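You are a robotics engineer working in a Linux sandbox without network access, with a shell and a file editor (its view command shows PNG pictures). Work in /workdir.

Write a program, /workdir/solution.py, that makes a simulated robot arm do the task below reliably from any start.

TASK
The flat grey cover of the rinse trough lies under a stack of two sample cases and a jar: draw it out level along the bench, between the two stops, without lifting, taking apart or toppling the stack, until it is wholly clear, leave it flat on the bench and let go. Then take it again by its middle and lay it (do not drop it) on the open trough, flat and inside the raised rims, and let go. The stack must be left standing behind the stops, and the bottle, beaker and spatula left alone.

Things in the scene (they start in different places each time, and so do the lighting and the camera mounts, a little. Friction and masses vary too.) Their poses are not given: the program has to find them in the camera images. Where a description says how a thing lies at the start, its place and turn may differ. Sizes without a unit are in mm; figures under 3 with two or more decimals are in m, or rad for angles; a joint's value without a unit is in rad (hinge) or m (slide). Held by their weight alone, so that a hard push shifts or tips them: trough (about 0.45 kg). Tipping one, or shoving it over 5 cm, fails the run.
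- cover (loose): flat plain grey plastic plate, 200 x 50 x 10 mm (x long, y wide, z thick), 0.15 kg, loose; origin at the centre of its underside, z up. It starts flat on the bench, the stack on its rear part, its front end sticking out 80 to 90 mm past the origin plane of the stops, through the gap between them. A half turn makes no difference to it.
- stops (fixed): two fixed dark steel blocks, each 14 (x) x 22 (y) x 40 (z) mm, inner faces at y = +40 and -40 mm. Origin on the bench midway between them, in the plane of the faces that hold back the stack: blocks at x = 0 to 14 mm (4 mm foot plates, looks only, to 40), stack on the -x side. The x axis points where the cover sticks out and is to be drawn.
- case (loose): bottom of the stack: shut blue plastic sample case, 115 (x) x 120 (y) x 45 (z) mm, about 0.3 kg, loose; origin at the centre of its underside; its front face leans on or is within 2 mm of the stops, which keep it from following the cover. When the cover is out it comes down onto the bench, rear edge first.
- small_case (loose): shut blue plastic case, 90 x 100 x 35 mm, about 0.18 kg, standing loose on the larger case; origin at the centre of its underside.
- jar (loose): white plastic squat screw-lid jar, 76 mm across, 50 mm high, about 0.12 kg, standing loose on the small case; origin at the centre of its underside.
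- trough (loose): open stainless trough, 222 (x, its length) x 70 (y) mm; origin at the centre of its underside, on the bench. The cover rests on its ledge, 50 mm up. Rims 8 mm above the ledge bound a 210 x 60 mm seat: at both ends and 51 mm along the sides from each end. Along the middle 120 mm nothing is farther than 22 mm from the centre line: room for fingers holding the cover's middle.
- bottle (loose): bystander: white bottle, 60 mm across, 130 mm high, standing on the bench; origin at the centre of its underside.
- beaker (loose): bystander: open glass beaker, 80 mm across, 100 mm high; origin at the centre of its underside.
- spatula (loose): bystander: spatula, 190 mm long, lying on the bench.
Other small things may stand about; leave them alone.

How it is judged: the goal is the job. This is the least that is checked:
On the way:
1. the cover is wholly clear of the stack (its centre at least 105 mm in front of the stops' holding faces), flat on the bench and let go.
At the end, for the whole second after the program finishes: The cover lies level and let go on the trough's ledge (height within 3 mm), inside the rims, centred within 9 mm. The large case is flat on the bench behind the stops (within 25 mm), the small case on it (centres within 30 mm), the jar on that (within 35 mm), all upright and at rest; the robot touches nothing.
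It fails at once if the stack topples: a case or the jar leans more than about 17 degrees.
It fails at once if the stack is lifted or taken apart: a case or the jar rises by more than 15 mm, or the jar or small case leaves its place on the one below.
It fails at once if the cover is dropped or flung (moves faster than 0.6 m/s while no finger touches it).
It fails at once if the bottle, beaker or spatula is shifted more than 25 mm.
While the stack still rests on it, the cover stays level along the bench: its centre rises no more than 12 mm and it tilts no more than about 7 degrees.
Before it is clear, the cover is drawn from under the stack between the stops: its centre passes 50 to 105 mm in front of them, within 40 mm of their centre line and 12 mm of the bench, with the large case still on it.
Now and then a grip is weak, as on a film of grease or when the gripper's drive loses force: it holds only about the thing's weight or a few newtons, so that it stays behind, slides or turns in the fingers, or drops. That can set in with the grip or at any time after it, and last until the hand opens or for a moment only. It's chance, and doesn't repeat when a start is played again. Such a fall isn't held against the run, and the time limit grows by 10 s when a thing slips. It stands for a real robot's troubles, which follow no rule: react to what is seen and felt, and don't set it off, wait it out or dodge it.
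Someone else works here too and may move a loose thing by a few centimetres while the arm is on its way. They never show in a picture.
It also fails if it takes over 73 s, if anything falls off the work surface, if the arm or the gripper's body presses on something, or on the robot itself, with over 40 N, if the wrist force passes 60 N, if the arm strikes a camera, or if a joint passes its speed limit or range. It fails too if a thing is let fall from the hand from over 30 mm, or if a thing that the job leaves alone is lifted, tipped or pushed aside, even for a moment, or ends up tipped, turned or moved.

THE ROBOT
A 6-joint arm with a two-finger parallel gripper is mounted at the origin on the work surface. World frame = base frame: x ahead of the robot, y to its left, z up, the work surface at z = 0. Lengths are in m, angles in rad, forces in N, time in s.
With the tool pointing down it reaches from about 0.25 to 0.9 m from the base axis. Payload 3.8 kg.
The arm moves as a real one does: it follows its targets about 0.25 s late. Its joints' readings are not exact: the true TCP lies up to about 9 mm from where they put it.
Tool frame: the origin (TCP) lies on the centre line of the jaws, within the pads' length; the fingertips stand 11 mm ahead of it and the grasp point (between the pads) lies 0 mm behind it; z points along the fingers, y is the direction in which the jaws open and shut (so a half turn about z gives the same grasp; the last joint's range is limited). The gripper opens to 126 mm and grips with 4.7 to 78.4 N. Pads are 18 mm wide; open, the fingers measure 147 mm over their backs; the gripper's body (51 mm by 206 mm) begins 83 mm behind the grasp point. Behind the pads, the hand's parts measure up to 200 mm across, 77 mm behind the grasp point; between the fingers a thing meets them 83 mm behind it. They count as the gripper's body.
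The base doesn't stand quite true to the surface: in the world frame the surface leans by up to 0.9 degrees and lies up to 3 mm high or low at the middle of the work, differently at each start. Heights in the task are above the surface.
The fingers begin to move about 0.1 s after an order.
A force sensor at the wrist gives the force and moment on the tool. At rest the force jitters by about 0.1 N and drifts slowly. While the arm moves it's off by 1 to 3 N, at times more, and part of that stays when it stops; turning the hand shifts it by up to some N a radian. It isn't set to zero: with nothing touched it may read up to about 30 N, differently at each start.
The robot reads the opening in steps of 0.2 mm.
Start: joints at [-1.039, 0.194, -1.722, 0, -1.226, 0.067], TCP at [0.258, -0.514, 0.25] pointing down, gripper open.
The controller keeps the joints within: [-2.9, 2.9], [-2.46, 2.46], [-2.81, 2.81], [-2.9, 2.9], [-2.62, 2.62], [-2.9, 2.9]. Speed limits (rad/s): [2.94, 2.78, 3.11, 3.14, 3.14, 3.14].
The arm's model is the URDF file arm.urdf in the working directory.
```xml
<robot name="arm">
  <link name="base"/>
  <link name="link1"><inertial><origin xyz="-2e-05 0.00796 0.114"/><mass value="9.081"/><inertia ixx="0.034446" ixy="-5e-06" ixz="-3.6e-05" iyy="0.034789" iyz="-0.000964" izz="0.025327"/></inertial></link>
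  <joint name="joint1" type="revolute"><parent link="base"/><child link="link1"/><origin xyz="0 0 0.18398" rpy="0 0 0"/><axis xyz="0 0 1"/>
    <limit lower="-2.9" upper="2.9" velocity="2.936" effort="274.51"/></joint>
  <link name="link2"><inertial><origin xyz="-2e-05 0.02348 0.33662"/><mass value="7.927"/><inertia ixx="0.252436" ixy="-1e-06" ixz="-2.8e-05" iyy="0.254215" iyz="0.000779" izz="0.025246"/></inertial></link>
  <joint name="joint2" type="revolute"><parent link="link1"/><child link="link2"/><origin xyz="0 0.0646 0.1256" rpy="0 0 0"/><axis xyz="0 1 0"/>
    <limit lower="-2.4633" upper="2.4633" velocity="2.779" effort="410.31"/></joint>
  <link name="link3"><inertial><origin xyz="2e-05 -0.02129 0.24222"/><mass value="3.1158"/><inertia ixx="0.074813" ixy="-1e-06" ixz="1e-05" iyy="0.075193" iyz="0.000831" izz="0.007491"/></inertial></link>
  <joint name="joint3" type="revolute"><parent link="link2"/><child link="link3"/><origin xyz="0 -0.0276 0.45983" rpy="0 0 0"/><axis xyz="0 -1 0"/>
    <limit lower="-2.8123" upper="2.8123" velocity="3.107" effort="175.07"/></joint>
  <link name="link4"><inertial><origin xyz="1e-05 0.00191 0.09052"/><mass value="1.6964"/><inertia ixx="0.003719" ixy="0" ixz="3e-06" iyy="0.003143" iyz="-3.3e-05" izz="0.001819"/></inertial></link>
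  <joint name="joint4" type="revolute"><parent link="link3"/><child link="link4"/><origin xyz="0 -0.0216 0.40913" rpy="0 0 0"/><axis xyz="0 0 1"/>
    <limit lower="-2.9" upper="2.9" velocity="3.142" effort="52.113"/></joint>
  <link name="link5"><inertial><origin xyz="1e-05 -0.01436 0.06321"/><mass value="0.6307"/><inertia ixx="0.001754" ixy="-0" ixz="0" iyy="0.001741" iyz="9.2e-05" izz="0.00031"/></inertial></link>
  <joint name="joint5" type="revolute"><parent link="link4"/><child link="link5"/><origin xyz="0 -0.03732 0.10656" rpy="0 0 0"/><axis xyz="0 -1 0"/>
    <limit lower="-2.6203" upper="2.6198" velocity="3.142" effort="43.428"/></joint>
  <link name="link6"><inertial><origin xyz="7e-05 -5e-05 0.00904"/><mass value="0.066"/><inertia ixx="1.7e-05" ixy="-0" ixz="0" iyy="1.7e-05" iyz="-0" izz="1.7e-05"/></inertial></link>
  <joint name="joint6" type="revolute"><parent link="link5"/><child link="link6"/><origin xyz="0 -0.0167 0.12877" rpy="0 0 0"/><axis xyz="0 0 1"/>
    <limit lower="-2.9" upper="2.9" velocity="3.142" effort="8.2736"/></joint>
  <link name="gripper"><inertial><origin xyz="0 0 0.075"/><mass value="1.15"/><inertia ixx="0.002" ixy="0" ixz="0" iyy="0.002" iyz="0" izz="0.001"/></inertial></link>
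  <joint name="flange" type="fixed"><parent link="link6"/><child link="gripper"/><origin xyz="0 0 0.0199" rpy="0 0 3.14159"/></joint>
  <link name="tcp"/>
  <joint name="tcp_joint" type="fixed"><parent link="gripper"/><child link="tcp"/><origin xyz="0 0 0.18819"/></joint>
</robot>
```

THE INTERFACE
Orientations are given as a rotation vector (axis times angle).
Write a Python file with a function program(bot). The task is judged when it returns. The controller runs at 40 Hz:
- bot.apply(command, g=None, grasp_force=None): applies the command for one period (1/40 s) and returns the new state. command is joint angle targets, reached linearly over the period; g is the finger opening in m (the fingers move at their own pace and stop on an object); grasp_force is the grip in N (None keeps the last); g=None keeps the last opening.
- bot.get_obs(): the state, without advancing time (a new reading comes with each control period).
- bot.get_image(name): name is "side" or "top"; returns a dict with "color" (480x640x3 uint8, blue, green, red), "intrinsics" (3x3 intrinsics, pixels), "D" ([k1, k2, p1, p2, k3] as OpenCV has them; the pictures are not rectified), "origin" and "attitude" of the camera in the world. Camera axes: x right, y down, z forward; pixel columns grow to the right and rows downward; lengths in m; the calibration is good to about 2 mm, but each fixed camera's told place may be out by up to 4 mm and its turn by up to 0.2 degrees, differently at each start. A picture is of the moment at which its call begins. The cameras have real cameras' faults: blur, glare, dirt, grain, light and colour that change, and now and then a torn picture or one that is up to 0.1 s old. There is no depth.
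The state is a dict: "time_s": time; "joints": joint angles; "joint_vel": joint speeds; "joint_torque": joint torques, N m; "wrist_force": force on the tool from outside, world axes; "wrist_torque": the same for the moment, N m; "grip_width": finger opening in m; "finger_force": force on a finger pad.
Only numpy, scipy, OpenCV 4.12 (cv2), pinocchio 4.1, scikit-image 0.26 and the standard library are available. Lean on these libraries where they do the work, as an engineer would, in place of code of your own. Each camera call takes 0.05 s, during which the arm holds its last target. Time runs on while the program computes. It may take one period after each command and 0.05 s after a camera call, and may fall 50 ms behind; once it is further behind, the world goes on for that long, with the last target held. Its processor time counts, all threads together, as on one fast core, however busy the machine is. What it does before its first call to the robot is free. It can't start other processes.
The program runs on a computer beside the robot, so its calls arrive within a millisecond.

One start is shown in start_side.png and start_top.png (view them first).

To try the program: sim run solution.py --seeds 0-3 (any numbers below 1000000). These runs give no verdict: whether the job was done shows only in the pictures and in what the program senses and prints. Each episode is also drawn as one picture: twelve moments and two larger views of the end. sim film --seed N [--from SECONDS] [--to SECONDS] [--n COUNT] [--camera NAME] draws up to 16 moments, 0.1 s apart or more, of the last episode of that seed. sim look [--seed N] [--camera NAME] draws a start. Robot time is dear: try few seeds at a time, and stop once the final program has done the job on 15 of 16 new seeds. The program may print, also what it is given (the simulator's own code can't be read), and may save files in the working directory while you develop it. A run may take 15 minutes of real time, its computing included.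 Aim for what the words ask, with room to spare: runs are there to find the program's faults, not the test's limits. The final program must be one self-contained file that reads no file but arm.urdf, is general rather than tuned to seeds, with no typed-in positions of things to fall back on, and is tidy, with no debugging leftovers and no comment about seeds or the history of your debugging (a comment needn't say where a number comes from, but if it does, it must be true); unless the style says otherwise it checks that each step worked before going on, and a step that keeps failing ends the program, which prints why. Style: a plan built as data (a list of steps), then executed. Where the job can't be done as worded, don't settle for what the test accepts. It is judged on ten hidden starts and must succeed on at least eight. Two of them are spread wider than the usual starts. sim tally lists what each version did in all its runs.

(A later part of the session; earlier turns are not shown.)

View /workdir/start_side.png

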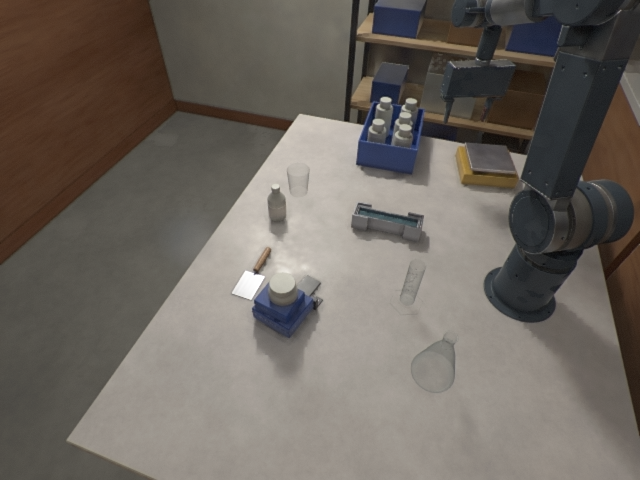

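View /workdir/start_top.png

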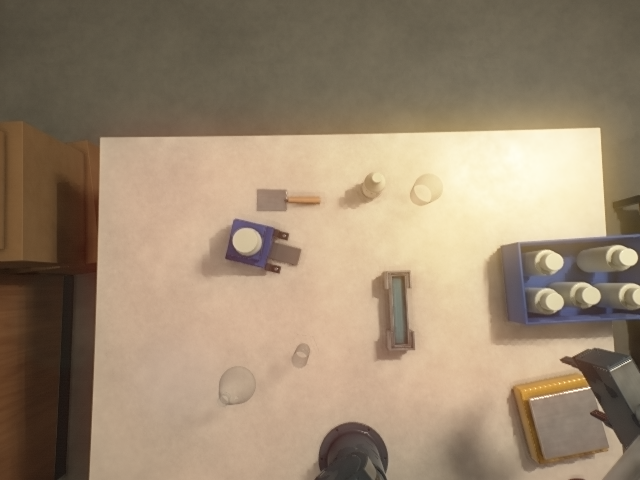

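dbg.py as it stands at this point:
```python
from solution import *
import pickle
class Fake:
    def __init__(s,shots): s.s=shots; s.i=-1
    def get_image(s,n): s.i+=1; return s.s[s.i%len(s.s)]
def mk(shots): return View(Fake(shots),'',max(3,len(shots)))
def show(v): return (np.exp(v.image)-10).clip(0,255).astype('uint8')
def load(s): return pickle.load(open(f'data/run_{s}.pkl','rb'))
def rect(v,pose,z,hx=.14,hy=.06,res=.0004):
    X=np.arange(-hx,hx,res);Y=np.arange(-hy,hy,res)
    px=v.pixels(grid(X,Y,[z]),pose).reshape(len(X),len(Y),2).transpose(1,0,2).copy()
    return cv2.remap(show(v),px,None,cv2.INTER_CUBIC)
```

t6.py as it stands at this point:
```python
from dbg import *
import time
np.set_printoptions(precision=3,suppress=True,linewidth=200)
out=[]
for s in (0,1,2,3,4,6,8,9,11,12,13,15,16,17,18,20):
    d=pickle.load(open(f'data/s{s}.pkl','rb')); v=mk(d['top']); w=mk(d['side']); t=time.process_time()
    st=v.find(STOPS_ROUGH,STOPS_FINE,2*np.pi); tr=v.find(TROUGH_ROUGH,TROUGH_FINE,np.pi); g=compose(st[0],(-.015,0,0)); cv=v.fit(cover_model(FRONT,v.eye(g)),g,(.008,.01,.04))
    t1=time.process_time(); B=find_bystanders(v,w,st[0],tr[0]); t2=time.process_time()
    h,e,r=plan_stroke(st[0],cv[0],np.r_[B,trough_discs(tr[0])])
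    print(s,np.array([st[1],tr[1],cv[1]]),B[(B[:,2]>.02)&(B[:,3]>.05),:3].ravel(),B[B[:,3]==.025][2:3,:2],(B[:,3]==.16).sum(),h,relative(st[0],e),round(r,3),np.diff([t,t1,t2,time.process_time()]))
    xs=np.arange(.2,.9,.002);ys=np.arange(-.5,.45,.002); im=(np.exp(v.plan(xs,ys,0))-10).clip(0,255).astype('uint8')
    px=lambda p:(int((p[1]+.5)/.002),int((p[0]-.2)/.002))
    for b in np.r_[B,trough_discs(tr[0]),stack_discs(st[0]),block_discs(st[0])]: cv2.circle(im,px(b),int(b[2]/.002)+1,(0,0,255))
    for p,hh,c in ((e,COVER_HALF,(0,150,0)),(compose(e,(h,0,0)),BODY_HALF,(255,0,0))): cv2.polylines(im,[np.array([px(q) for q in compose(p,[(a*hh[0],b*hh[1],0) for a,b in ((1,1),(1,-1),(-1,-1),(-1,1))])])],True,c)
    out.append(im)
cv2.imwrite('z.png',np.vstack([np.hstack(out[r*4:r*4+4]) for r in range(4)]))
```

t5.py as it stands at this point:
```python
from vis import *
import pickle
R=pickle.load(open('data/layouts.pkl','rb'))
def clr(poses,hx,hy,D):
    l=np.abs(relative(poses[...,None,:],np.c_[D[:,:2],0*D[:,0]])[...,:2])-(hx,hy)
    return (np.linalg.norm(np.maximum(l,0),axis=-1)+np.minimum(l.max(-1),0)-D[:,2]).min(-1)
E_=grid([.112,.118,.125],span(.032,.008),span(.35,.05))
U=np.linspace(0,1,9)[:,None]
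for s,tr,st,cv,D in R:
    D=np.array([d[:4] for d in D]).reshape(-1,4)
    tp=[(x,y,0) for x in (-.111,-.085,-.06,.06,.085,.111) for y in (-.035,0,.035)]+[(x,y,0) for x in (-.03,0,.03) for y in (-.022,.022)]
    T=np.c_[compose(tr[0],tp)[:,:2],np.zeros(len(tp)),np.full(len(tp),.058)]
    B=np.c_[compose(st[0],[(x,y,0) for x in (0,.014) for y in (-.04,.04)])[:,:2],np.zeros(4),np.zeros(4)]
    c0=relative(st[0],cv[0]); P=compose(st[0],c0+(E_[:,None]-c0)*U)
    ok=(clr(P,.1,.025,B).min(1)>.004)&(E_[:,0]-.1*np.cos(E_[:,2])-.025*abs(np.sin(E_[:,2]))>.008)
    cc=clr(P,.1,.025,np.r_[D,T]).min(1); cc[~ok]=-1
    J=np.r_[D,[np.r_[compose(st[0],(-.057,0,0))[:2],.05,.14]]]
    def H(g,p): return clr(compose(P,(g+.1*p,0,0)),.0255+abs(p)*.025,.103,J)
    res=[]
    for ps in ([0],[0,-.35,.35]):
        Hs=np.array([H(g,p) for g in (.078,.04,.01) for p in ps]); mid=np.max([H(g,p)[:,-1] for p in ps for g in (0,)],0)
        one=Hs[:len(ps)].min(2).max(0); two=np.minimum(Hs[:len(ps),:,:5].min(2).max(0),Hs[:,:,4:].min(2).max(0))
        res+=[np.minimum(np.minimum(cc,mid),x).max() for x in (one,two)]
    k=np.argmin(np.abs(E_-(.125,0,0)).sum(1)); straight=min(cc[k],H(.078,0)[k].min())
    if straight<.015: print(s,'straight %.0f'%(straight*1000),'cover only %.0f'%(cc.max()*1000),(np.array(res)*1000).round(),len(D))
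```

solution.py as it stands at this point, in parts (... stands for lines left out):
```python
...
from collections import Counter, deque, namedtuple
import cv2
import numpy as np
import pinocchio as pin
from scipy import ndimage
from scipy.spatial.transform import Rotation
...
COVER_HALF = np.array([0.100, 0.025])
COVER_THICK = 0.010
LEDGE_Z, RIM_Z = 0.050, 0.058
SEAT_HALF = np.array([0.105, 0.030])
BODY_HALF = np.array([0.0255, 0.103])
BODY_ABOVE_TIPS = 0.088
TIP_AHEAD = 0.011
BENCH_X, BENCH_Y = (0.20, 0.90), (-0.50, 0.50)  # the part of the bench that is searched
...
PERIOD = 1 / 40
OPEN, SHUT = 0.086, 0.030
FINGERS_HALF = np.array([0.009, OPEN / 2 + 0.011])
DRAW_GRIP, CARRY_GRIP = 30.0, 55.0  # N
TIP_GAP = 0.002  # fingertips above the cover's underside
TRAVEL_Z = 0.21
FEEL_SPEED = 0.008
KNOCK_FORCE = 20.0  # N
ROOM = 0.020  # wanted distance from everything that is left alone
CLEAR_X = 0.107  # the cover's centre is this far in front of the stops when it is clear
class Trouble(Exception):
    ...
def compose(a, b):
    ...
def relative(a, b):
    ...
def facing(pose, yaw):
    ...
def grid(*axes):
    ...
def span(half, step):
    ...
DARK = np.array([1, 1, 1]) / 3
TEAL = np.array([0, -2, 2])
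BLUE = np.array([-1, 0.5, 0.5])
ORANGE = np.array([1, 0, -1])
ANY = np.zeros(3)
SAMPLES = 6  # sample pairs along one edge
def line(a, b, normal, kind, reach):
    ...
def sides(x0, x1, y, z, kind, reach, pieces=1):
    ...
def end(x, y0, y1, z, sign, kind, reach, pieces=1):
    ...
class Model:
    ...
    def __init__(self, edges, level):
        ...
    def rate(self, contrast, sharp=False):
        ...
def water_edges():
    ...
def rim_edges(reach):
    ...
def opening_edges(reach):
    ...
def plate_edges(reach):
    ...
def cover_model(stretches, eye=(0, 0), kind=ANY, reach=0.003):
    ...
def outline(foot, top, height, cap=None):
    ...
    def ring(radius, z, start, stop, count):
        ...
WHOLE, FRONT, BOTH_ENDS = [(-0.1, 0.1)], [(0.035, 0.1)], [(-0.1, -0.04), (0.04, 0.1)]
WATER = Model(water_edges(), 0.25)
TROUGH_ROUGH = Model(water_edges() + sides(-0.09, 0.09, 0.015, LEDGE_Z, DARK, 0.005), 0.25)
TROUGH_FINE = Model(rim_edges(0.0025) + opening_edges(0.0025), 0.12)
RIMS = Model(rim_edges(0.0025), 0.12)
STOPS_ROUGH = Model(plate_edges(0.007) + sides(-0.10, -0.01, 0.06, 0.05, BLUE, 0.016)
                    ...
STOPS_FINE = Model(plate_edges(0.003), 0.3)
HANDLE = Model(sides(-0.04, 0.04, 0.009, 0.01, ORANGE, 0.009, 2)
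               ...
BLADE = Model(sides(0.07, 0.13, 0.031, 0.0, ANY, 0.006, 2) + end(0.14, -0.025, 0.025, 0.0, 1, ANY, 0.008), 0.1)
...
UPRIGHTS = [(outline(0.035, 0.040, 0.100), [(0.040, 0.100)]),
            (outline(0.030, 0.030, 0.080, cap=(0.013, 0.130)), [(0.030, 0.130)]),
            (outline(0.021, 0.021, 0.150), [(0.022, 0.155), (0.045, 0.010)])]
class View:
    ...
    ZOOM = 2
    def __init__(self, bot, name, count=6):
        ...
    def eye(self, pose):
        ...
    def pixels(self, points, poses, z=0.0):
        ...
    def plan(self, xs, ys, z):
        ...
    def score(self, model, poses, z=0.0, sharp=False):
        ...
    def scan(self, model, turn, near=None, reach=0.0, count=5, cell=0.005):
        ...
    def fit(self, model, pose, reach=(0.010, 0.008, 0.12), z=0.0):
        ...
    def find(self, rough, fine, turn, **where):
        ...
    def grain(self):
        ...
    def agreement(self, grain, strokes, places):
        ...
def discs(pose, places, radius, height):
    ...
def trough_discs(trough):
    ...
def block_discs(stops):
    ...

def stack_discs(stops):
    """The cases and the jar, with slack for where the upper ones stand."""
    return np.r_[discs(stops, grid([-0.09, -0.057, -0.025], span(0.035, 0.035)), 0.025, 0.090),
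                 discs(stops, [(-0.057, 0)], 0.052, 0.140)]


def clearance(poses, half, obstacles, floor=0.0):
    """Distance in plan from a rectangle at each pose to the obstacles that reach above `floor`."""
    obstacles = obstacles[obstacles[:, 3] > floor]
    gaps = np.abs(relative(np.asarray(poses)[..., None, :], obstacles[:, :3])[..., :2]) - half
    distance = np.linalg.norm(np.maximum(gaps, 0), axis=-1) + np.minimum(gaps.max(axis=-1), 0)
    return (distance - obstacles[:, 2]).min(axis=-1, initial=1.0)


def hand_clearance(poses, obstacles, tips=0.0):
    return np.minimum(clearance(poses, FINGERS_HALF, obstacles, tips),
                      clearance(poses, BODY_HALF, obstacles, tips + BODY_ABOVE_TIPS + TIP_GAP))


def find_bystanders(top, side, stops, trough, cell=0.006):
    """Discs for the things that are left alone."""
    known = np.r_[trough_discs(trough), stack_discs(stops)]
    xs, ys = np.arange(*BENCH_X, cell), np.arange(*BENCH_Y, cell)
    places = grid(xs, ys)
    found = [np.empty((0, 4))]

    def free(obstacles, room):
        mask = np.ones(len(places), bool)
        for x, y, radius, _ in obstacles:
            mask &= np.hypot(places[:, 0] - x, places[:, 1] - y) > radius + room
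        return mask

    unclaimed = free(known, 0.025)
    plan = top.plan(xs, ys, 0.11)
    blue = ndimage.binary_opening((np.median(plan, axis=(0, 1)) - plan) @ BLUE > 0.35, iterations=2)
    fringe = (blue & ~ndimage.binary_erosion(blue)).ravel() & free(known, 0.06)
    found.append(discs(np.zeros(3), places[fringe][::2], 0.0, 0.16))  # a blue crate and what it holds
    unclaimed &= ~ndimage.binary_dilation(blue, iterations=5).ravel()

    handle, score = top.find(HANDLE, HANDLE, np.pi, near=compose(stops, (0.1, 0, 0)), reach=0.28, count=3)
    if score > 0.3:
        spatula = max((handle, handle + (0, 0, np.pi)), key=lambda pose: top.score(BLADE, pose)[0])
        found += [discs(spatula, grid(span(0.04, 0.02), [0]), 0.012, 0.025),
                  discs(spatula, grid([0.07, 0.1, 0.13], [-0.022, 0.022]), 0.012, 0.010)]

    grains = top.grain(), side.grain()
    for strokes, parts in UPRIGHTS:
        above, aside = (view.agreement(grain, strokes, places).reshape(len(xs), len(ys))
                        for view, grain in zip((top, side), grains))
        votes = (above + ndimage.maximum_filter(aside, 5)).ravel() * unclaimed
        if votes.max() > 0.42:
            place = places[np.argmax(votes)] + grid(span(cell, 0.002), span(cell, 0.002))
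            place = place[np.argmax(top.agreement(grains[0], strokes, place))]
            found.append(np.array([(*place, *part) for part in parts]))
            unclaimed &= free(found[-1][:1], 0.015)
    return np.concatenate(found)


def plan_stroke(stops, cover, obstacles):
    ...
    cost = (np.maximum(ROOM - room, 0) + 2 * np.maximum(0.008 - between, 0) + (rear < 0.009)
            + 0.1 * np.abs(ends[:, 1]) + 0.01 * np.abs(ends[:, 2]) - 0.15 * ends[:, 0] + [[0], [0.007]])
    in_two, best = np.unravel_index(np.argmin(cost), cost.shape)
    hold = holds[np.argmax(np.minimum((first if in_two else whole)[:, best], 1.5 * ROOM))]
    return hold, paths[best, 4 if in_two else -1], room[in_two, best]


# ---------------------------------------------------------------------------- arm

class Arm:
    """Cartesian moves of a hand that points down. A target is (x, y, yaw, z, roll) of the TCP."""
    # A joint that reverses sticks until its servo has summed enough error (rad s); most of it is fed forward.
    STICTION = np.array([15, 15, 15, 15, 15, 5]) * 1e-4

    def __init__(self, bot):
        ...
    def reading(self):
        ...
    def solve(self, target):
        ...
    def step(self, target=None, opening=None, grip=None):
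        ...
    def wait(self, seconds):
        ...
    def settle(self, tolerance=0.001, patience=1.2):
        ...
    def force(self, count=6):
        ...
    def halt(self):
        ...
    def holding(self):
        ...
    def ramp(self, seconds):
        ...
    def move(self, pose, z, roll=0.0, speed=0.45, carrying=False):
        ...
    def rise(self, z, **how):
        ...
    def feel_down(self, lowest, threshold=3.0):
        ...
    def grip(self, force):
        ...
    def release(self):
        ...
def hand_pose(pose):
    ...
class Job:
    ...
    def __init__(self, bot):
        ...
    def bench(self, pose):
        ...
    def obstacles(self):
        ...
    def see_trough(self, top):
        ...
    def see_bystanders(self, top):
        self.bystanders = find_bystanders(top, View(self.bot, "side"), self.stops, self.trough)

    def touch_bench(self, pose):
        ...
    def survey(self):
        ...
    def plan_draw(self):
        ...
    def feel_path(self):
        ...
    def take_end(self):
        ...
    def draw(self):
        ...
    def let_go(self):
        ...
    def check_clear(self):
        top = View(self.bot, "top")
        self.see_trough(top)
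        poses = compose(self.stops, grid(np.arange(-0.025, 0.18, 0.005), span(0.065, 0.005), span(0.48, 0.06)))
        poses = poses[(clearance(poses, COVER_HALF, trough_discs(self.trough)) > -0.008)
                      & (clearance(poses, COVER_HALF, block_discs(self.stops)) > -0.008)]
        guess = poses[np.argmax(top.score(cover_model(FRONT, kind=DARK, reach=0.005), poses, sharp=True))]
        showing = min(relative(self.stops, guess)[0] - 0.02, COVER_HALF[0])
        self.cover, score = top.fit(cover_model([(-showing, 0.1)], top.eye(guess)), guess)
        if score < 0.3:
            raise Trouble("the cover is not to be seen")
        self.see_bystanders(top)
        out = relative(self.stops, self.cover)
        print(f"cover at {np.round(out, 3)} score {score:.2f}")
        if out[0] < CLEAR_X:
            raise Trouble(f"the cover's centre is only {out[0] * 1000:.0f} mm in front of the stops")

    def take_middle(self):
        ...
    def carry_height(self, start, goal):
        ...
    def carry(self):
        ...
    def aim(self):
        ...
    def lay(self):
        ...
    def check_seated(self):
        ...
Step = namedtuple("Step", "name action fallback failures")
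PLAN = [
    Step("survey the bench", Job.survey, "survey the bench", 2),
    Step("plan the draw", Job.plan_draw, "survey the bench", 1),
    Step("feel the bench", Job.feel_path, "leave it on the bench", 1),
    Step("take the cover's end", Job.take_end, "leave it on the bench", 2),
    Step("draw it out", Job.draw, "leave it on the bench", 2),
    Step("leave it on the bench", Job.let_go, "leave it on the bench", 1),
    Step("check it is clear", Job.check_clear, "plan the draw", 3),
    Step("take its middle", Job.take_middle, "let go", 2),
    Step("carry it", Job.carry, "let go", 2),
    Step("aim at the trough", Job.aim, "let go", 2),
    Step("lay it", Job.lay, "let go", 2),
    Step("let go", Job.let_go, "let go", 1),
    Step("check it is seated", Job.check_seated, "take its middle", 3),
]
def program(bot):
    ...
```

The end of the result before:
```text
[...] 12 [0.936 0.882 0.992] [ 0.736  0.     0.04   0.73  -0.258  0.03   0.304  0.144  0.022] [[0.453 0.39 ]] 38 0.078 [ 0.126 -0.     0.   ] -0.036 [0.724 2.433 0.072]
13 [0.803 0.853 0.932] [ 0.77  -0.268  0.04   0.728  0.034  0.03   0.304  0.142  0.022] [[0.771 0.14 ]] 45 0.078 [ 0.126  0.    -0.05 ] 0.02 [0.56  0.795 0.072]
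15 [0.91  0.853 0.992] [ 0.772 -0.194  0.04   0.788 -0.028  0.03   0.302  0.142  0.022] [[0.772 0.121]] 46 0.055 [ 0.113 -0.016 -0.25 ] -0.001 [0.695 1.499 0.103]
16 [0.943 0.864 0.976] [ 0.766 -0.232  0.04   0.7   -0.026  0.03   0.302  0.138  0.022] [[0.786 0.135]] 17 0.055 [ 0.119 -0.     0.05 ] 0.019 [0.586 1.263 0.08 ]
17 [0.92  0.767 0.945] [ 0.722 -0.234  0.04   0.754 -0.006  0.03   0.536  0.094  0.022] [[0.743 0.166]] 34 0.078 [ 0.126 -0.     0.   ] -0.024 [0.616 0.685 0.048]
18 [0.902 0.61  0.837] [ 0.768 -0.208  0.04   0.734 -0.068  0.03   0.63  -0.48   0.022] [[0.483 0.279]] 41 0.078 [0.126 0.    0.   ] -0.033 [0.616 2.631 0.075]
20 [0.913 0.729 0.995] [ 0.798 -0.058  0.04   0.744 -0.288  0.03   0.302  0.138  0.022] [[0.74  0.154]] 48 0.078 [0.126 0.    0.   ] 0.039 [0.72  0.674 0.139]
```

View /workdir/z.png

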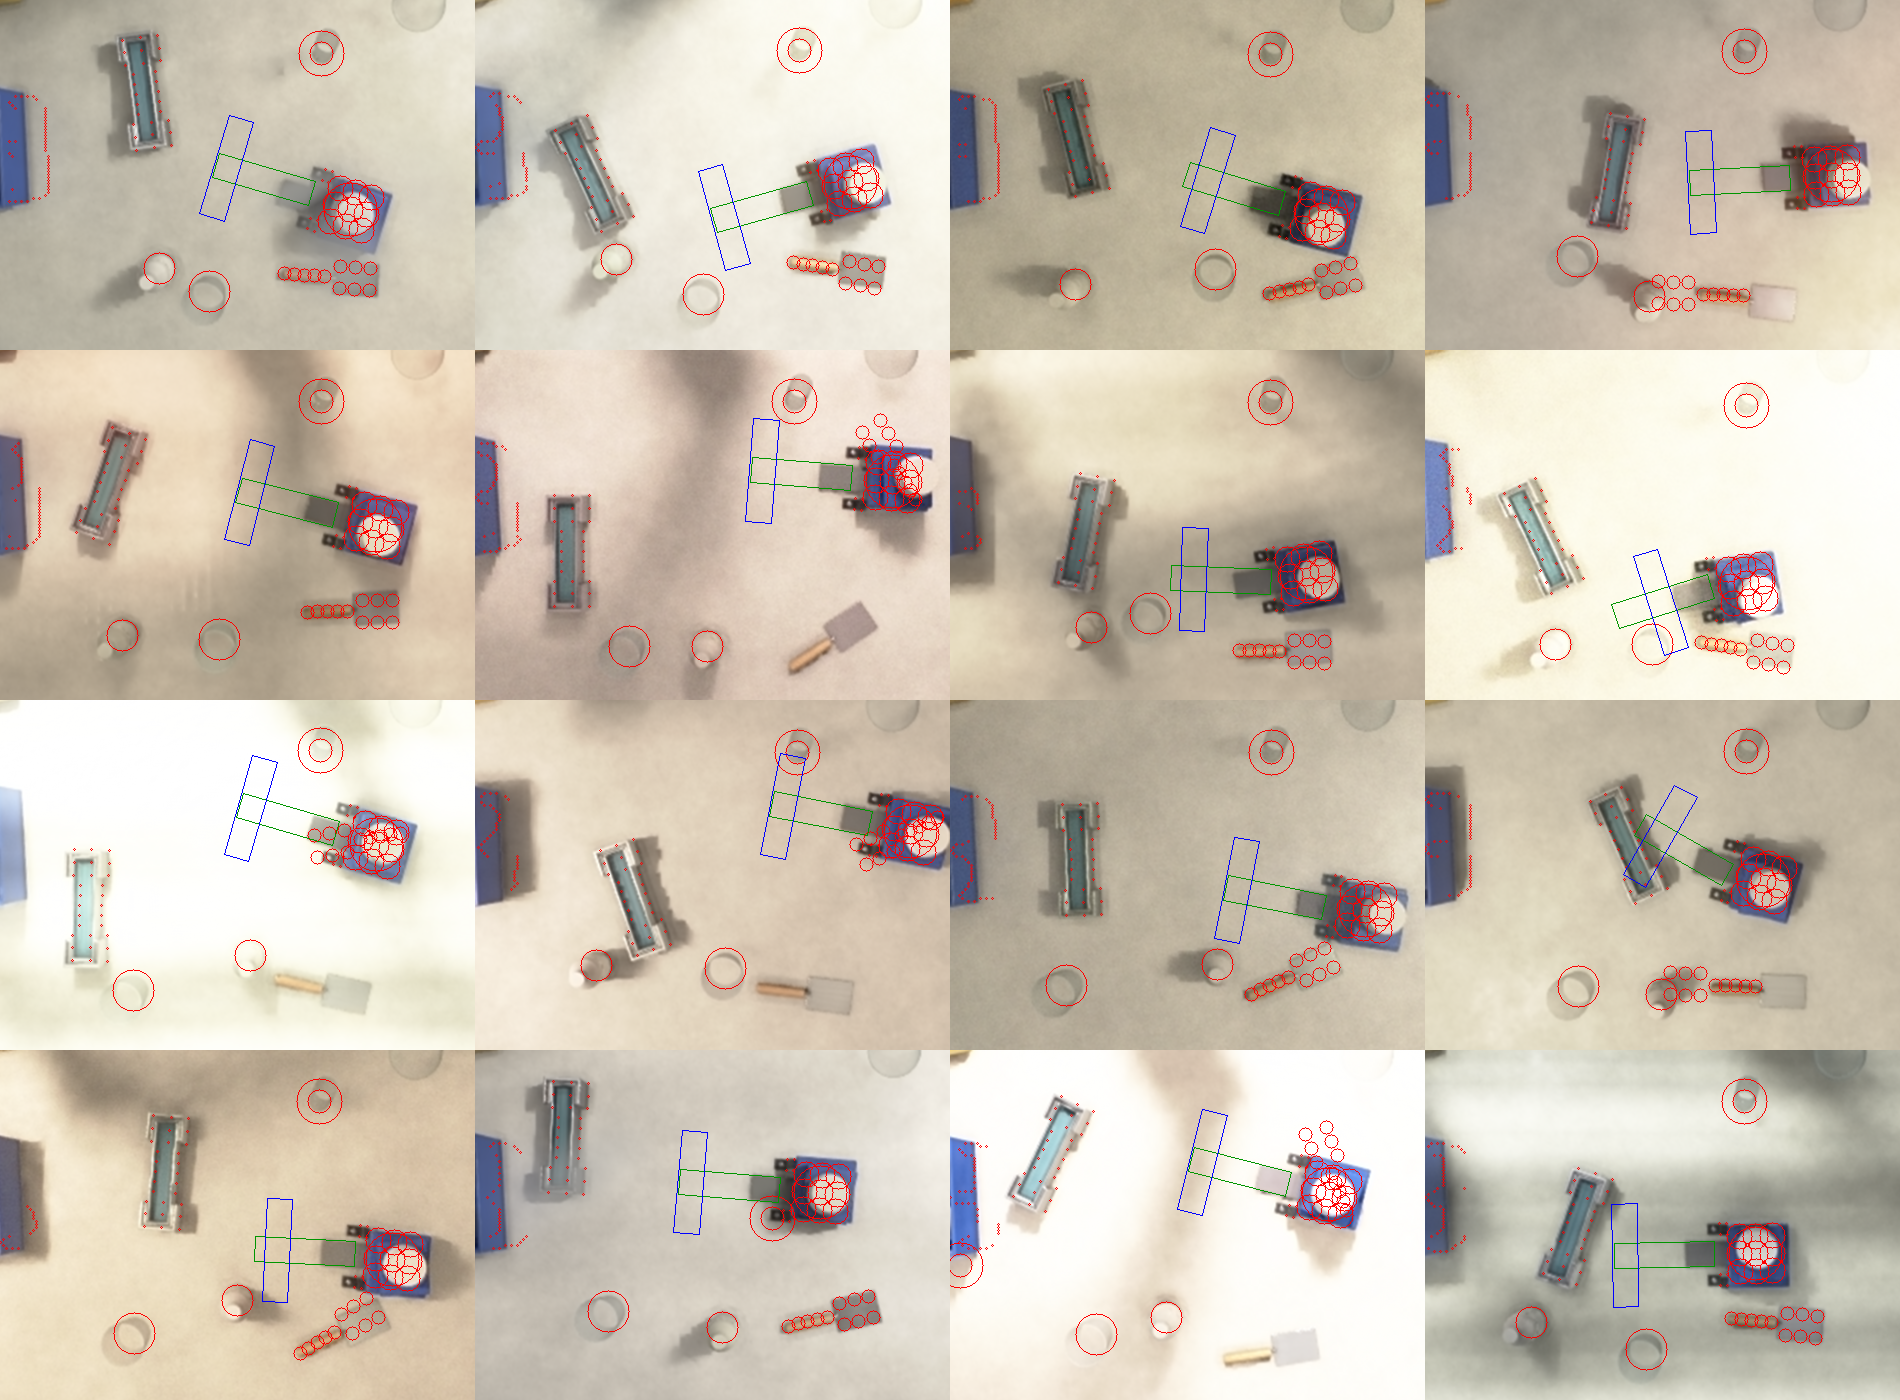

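```bash
cd /workdir; python3 - <<'E'
s=open('solution.py').read()
a=s.index('def find_bystanders'); b=s.index('# ---------------------------------------------------------------------------- arm')
s=s[:a]+'''def find_bystanders(top, side, stops, cover, trough, cell=0.006):
    """Discs for the things that are left alone."""
    xs, ys = np.arange(*BENCH_X, cell), np.arange(*BENCH_Y, cell)
    places = grid(xs, ys)
    known = [(compose(stops, (-0.038, 0, 0)), (0.078, 0.062)), (cover, COVER_HALF), (trough, (0.111, 0.035))]

    def apart(points):
        """Distance of each point from the stack, the cover and the trough."""
        points = np.c_[points, np.zeros((len(points), 2))]
        return np.min([distances(pose, half, points) for pose, half in known], axis=0)

    plan = top.plan(xs, ys, 0.11)
    blue = ndimage.binary_opening((np.median(plan, axis=(0, 1)) - plan) @ BLUE > 0.25, iterations=2)
    fringe = (blue & ~ndimage.binary_erosion(blue)).ravel() & (apart(places) > 0.035)
    found = [discs(np.zeros(3), places[fringe][::2], 0.0, 0.16)]  # a blue crate and what it holds

    for handle in top.scan(HANDLE, np.pi, near=compose(stops, (0.1, 0, 0)), reach=0.25):
        if apart([handle[:2]])[0] > 0.015 and top.score(HANDLE, handle)[0] > 0.35:
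            spatula = max((handle, handle + (0, 0, np.pi)), key=lambda pose: top.score(BLADE, pose)[0])
            parts = np.r_[discs(spatula, grid(span(0.04, 0.02), [0]), 0.012, 0.025),
                          discs(spatula, grid([0.07, 0.1, 0.13], [-0.022, 0.022]), 0.012, 0.010)]
            found.append(parts[apart(parts[:, :2]) > 0.012])
            break

    free = (apart(places) > 0.025) & ~ndimage.binary_dilation(blue, iterations=5).ravel()
    grains = top.grain(), side.grain()
    for strokes, parts in UPRIGHTS:
        above, aside = (view.agreement(grain, strokes, places).reshape(len(xs), len(ys))
                        for view, grain in zip((top, side), grains))
        votes = (above + ndimage.maximum_filter(aside, 5)).ravel() * free
        if votes.max() > 0.45:
            nearby = places[np.argmax(votes)] + grid(span(cell, 0.002), span(cell, 0.002))
            place = nearby[np.argmax(top.agreement(grains[0], strokes, nearby))]
            found.append(np.array([(*place, *part) for part in parts]))
            free &= np.linalg.norm(places - place, axis=1) > 0.055
    return np.concatenate(found)


def plan_stroke(stops, cover, obstacles):
    """Where to hold the cover, to which pose to draw it next, and the room that leaves.

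    The cover goes straight out if it can. Otherwise it is steered, or drawn in two strokes
    that keep the wide hand near the stops.
    """
    start = facing(relative(stops, cover), 0)
    x, aside, yaw = grid([0.113, 0.119, 0.126, 0.14, 0.155], span(0.032, 0.008), span(0.55, 0.05)).T
    ends = np.c_[x, aside + 0.1 * np.sin(yaw), yaw]
    rear = x - COVER_HALF[0] * np.cos(yaw) - COVER_HALF[1] * np.abs(np.sin(yaw))
    off_line = start[1] + (ends[:, 1] - start[1]) * max(CLEAR_X - start[0], 0.001) / (x - min(start[0], CLEAR_X))
    ends = ends[(rear > 0.009) & (np.abs(off_line) < max(0.035, abs(start[1]) + 0.005))]
    paths = compose(stops, start + (ends[:, None] - start) * np.linspace(0, 1, 11)[:, None])

    blocks = block_discs(stops)
    obstacles = obstacles[np.linalg.norm(obstacles[:, :2] - compose(stops, (0.13, 0, 0))[:2], axis=1) < 0.22]
    in_the_way = np.r_[obstacles, blocks, stack_discs(stops)]
    between = clearance(paths[:, 2:], COVER_HALF, blocks).min(axis=1)
    for_cover = clearance(paths, COVER_HALF, obstacles).min(axis=1)
    for_middle = hand_clearance(paths[:, -1], in_the_way)
    holds = np.array([0.078, 0.055, 0.03, 0.005])
    for_hand = np.array([hand_clearance(compose(paths, (hold, 0, 0)), in_the_way) for hold in holds])

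    def lack(room, wanted=ROOM):
        return np.maximum(wanted - room, 0) ** 2 / wanted

    common = (lack(for_cover) + lack(for_middle) + 2 * lack(between, 0.009)
              + 0.02 * np.abs(ends[:, 1]) + 0.002 * np.abs(ends[:, 2]) + 0.04 * np.abs(ends[:, 0] - 0.126))
    options = []
    for stop in (10, 3, 4, 5, 6):  # the point on the path at which the first stroke ends
        first = for_hand[..., :stop + 1].min(axis=2)
        second = for_hand[..., stop:].min(axis=2).max(axis=0)
        cost = common + lack(first.max(axis=0)) + (stop < 10) * (lack(second) + 0.003)
        best = np.argmin(cost)
        hold = np.argmax(np.minimum(first[:, best], 1.5 * ROOM))
        room = min(for_cover[best], for_middle[best], first[hold, best], second[best])
        options.append((cost[best], holds[hold], paths[best, stop], room))
    return min(options, key=lambda option: option[0])[1:]


'''+s[b:]
a=s.index('def clearance'); b=s.index('def hand_clearance')
s=s[:a]+'''def distances(poses, half, obstacles):
    """Distance in plan from a rectangle at each pose to each obstacle; negative where they overlap."""
    local = relative(np.asarray(poses)[..., None, :], obstacles[:, :3])
    along, across = np.abs(local[..., 0]) - half[0], np.abs(local[..., 1]) - half[1]
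    outside = np.hypot(np.maximum(along, 0), np.maximum(across, 0))
    return outside + np.minimum(np.maximum(along, across), 0) - obstacles[:, 2]


def clearance(poses, half, obstacles, floor=0.0):
    """Distance from a rectangle at each pose to the nearest obstacle that reaches above `floor`."""
    return distances(poses, half, obstacles[obstacles[:, 3] > floor]).min(axis=-1, initial=1.0)


'''+s[b:]
s=s.replace('"side"), self.stops, self.trough)','"side"), self.stops, self.cover, self.trough)')
s=s.replace("span(0.065, 0.005), span(0.48, 0.06)","span(0.09, 0.005), span(0.66, 0.06)").replace("np.arange(-0.025, 0.18, 0.005)","np.arange(-0.025, 0.195, 0.005)")
open('solution.py','w').write(s)
t=open('t6.py').read().replace("v,w,st[0],tr[0]","v,w,st[0],cv[0],tr[0]"); open('t6.py','w').write(t)
E
cat > t5.py <<'E'
from dbg import *
np.set_printoptions(precision=3,suppress=True)
for s,tr,st,cv,D in pickle.load(open('data/layouts.pkl','rb')):
    D=np.array([d[:4] for d in D]).reshape(-1,4)
    h,e,r=plan_stroke(st[0],cv[0],np.r_[D,trough_discs(tr[0])]); e=relative(st[0],e)
    if r<.012 or e[0]<.11: print(s,h,e,round(r*1000))
    if tr[1]<.33 or tr[0][1]<-.4: print('trough?',s,tr)
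E
export OMP_NUM_THREADS=1 OPENBLAS_NUM_THREADS=1; python3 t6.py; python3 t5.py
```

```text
0 [0.589 0.891 0.63 ] [ 0.782 -0.082  0.04   0.736 -0.182  0.03   0.306  0.142  0.022] [[0.749 0.111]] 50 0.078 [ 0.126 -0.013 -0.05 ] 0.045 [1.378 3.616 0.079]
1 [0.858 0.811 0.941] [ 0.788 -0.044  0.04   0.718 -0.218  0.03   0.3    0.148  0.022] [[0.732 0.174]] 52 0.078 [0.126 0.    0.   ] 0.026 [0.72  0.575 0.083]
2 [0.922 0.826 0.985] [0.738 0.03  0.04  0.308 0.14  0.022] [[0.777 0.176]] 52 0.055 [ 0.126 -0.01  -0.1  ] 0.019 [0.8   3.255 0.078]
3 [0.852 0.845 0.813] [ 0.712 -0.196  0.04   0.792 -0.052  0.03   0.302  0.138  0.022] [[0.789 0.091]] 50 0.078 [ 0.126 -0.     0.   ] 0.038 [0.792 6.636 0.06 ]
4 [0.906 0.465 0.986] [ 0.778 -0.062  0.04   0.77  -0.256  0.03   0.302  0.142  0.022] [[0.722 0.155]] 49 0.078 [ 0.126 -0.     0.   ] 0.042 [0.764 4.416 0.073]
6 [0.945 0.693 0.984] [ 0.792 -0.192  0.04   0.792 -0.036  0.03   0.302  0.138  0.022] [] 49 0.078 [ 0.126 -0.     0.   ] 0.02 [0.675 1.356 0.064]
8 [0.934 0.667 0.976] [ 0.726 -0.1    0.04   0.754 -0.218  0.03   0.304  0.14   0.022] [[0.804 0.118]] 43 0.055 [ 0.113 -0.012 -0.2  ] 0.018 [0.657 0.618 0.08 ]
9 [0.895 0.853 0.848] [ 0.788 -0.046  0.04   0.788 -0.24   0.03   0.31   0.142  0.022] [[0.788 0.093]] 49 0.03 [ 0.155 -0.044 -0.55 ] -0.018 [0.672 1.189 0.11 ]
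11 [0.822 0.56  0.976] [ 0.78  -0.234  0.04   0.71   0.     0.03   0.3    0.14   0.022] [] 9 0.078 [ 0.126 -0.     0.   ] 0.026 [0.693 0.908 0.071]
12 [0.936 0.882 0.992] [ 0.736  0.     0.04   0.73  -0.258  0.03   0.304  0.144  0.022] [] 47 0.078 [0.126 0.022 0.3  ] 0.02 [0.717 0.59  0.066]
13 [0.803 0.853 0.932] [ 0.77  -0.268  0.04   0.728  0.034  0.03   0.304  0.142  0.022] [[0.769 0.141]] 48 0.078 [ 0.126 -0.008  0.   ] 0.023 [0.633 2.094 0.089]
15 [0.91  0.853 0.992] [ 0.772 -0.194  0.04   0.788 -0.028  0.03   0.302  0.142  0.022] [[0.769 0.116]] 46 0.078 [ 0.025 -0.011 -0.134] 0.017 [0.661 0.932 0.177]
16 [0.943 0.864 0.976] [ 0.766 -0.232  0.04   0.7   -0.026  0.03   0.302  0.138  0.022] [[0.785 0.139]] 39 0.055 [0.119 0.005 0.05 ] 0.019 [0.649 0.665 0.081]
17 [0.92  0.767 0.945] [ 0.722 -0.234  0.04   0.754 -0.006  0.03 ] [] 49 0.078 [ 0.126 -0.     0.   ] 0.04 [0.677 3.945 0.062]
18 [0.902 0.61  0.837] [ 0.768 -0.208  0.04   0.734 -0.068  0.03 ] [[0.535 0.33 ]] 50 0.078 [0.126 0.    0.   ] 0.046 [0.665 1.134 0.046]
20 [0.913 0.729 0.995] [ 0.798 -0.058  0.04   0.744 -0.288  0.03   0.302  0.138  0.022] [[0.739 0.155]] 47 0.078 [0.126 0.    0.   ] 0.039 [0.629 0.583 0.166]
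trough? 4 (array([ 0.451, -0.268,  2.825]), 0.3247665762901306)
15 0.078 [ 0.025 -0.011 -0.135] 17
31 0.078 [0.04  0.001 0.053] 0
37 0.078 [ 0.042 -0.004 -0.052] 19
42 0.078 [ 0.051 -0.004 -0.081] 19
44 0.078 [ 0.024 -0.006  0.013] 4
60 0.055 [0.042 0.002 0.047] 20
63 0.078 [ 0.036 -0.008 -0.032] 17
67 0.055 [0.027 0.    0.058] 3
trough? 76 (array([ 0.586, -0.132,  0.387]), 0.3148546516895294)
trough? 79 (array([ 0.573, -0.514,  1.635]), 0.2551841735839844)
80 0.078 [0.053 0.015 0.23 ] 18
trough? 81 (array([ 0.591, -0.293,  0.39 ]), 0.32573968172073364)
82 0.078 [0.049 0.014 0.174] 14
trough? 82 (array([ 0.553, -0.151,  3.182]), 0.2449743002653122)
101 0.055 [ 0.126 -0.04  -0.5  ] 7
106 0.055 [ 0.029 -0.004  0.016] -1
trough? 119 (array([ 0.429, -0.234,  2.731]), 0.3241238594055176)
```

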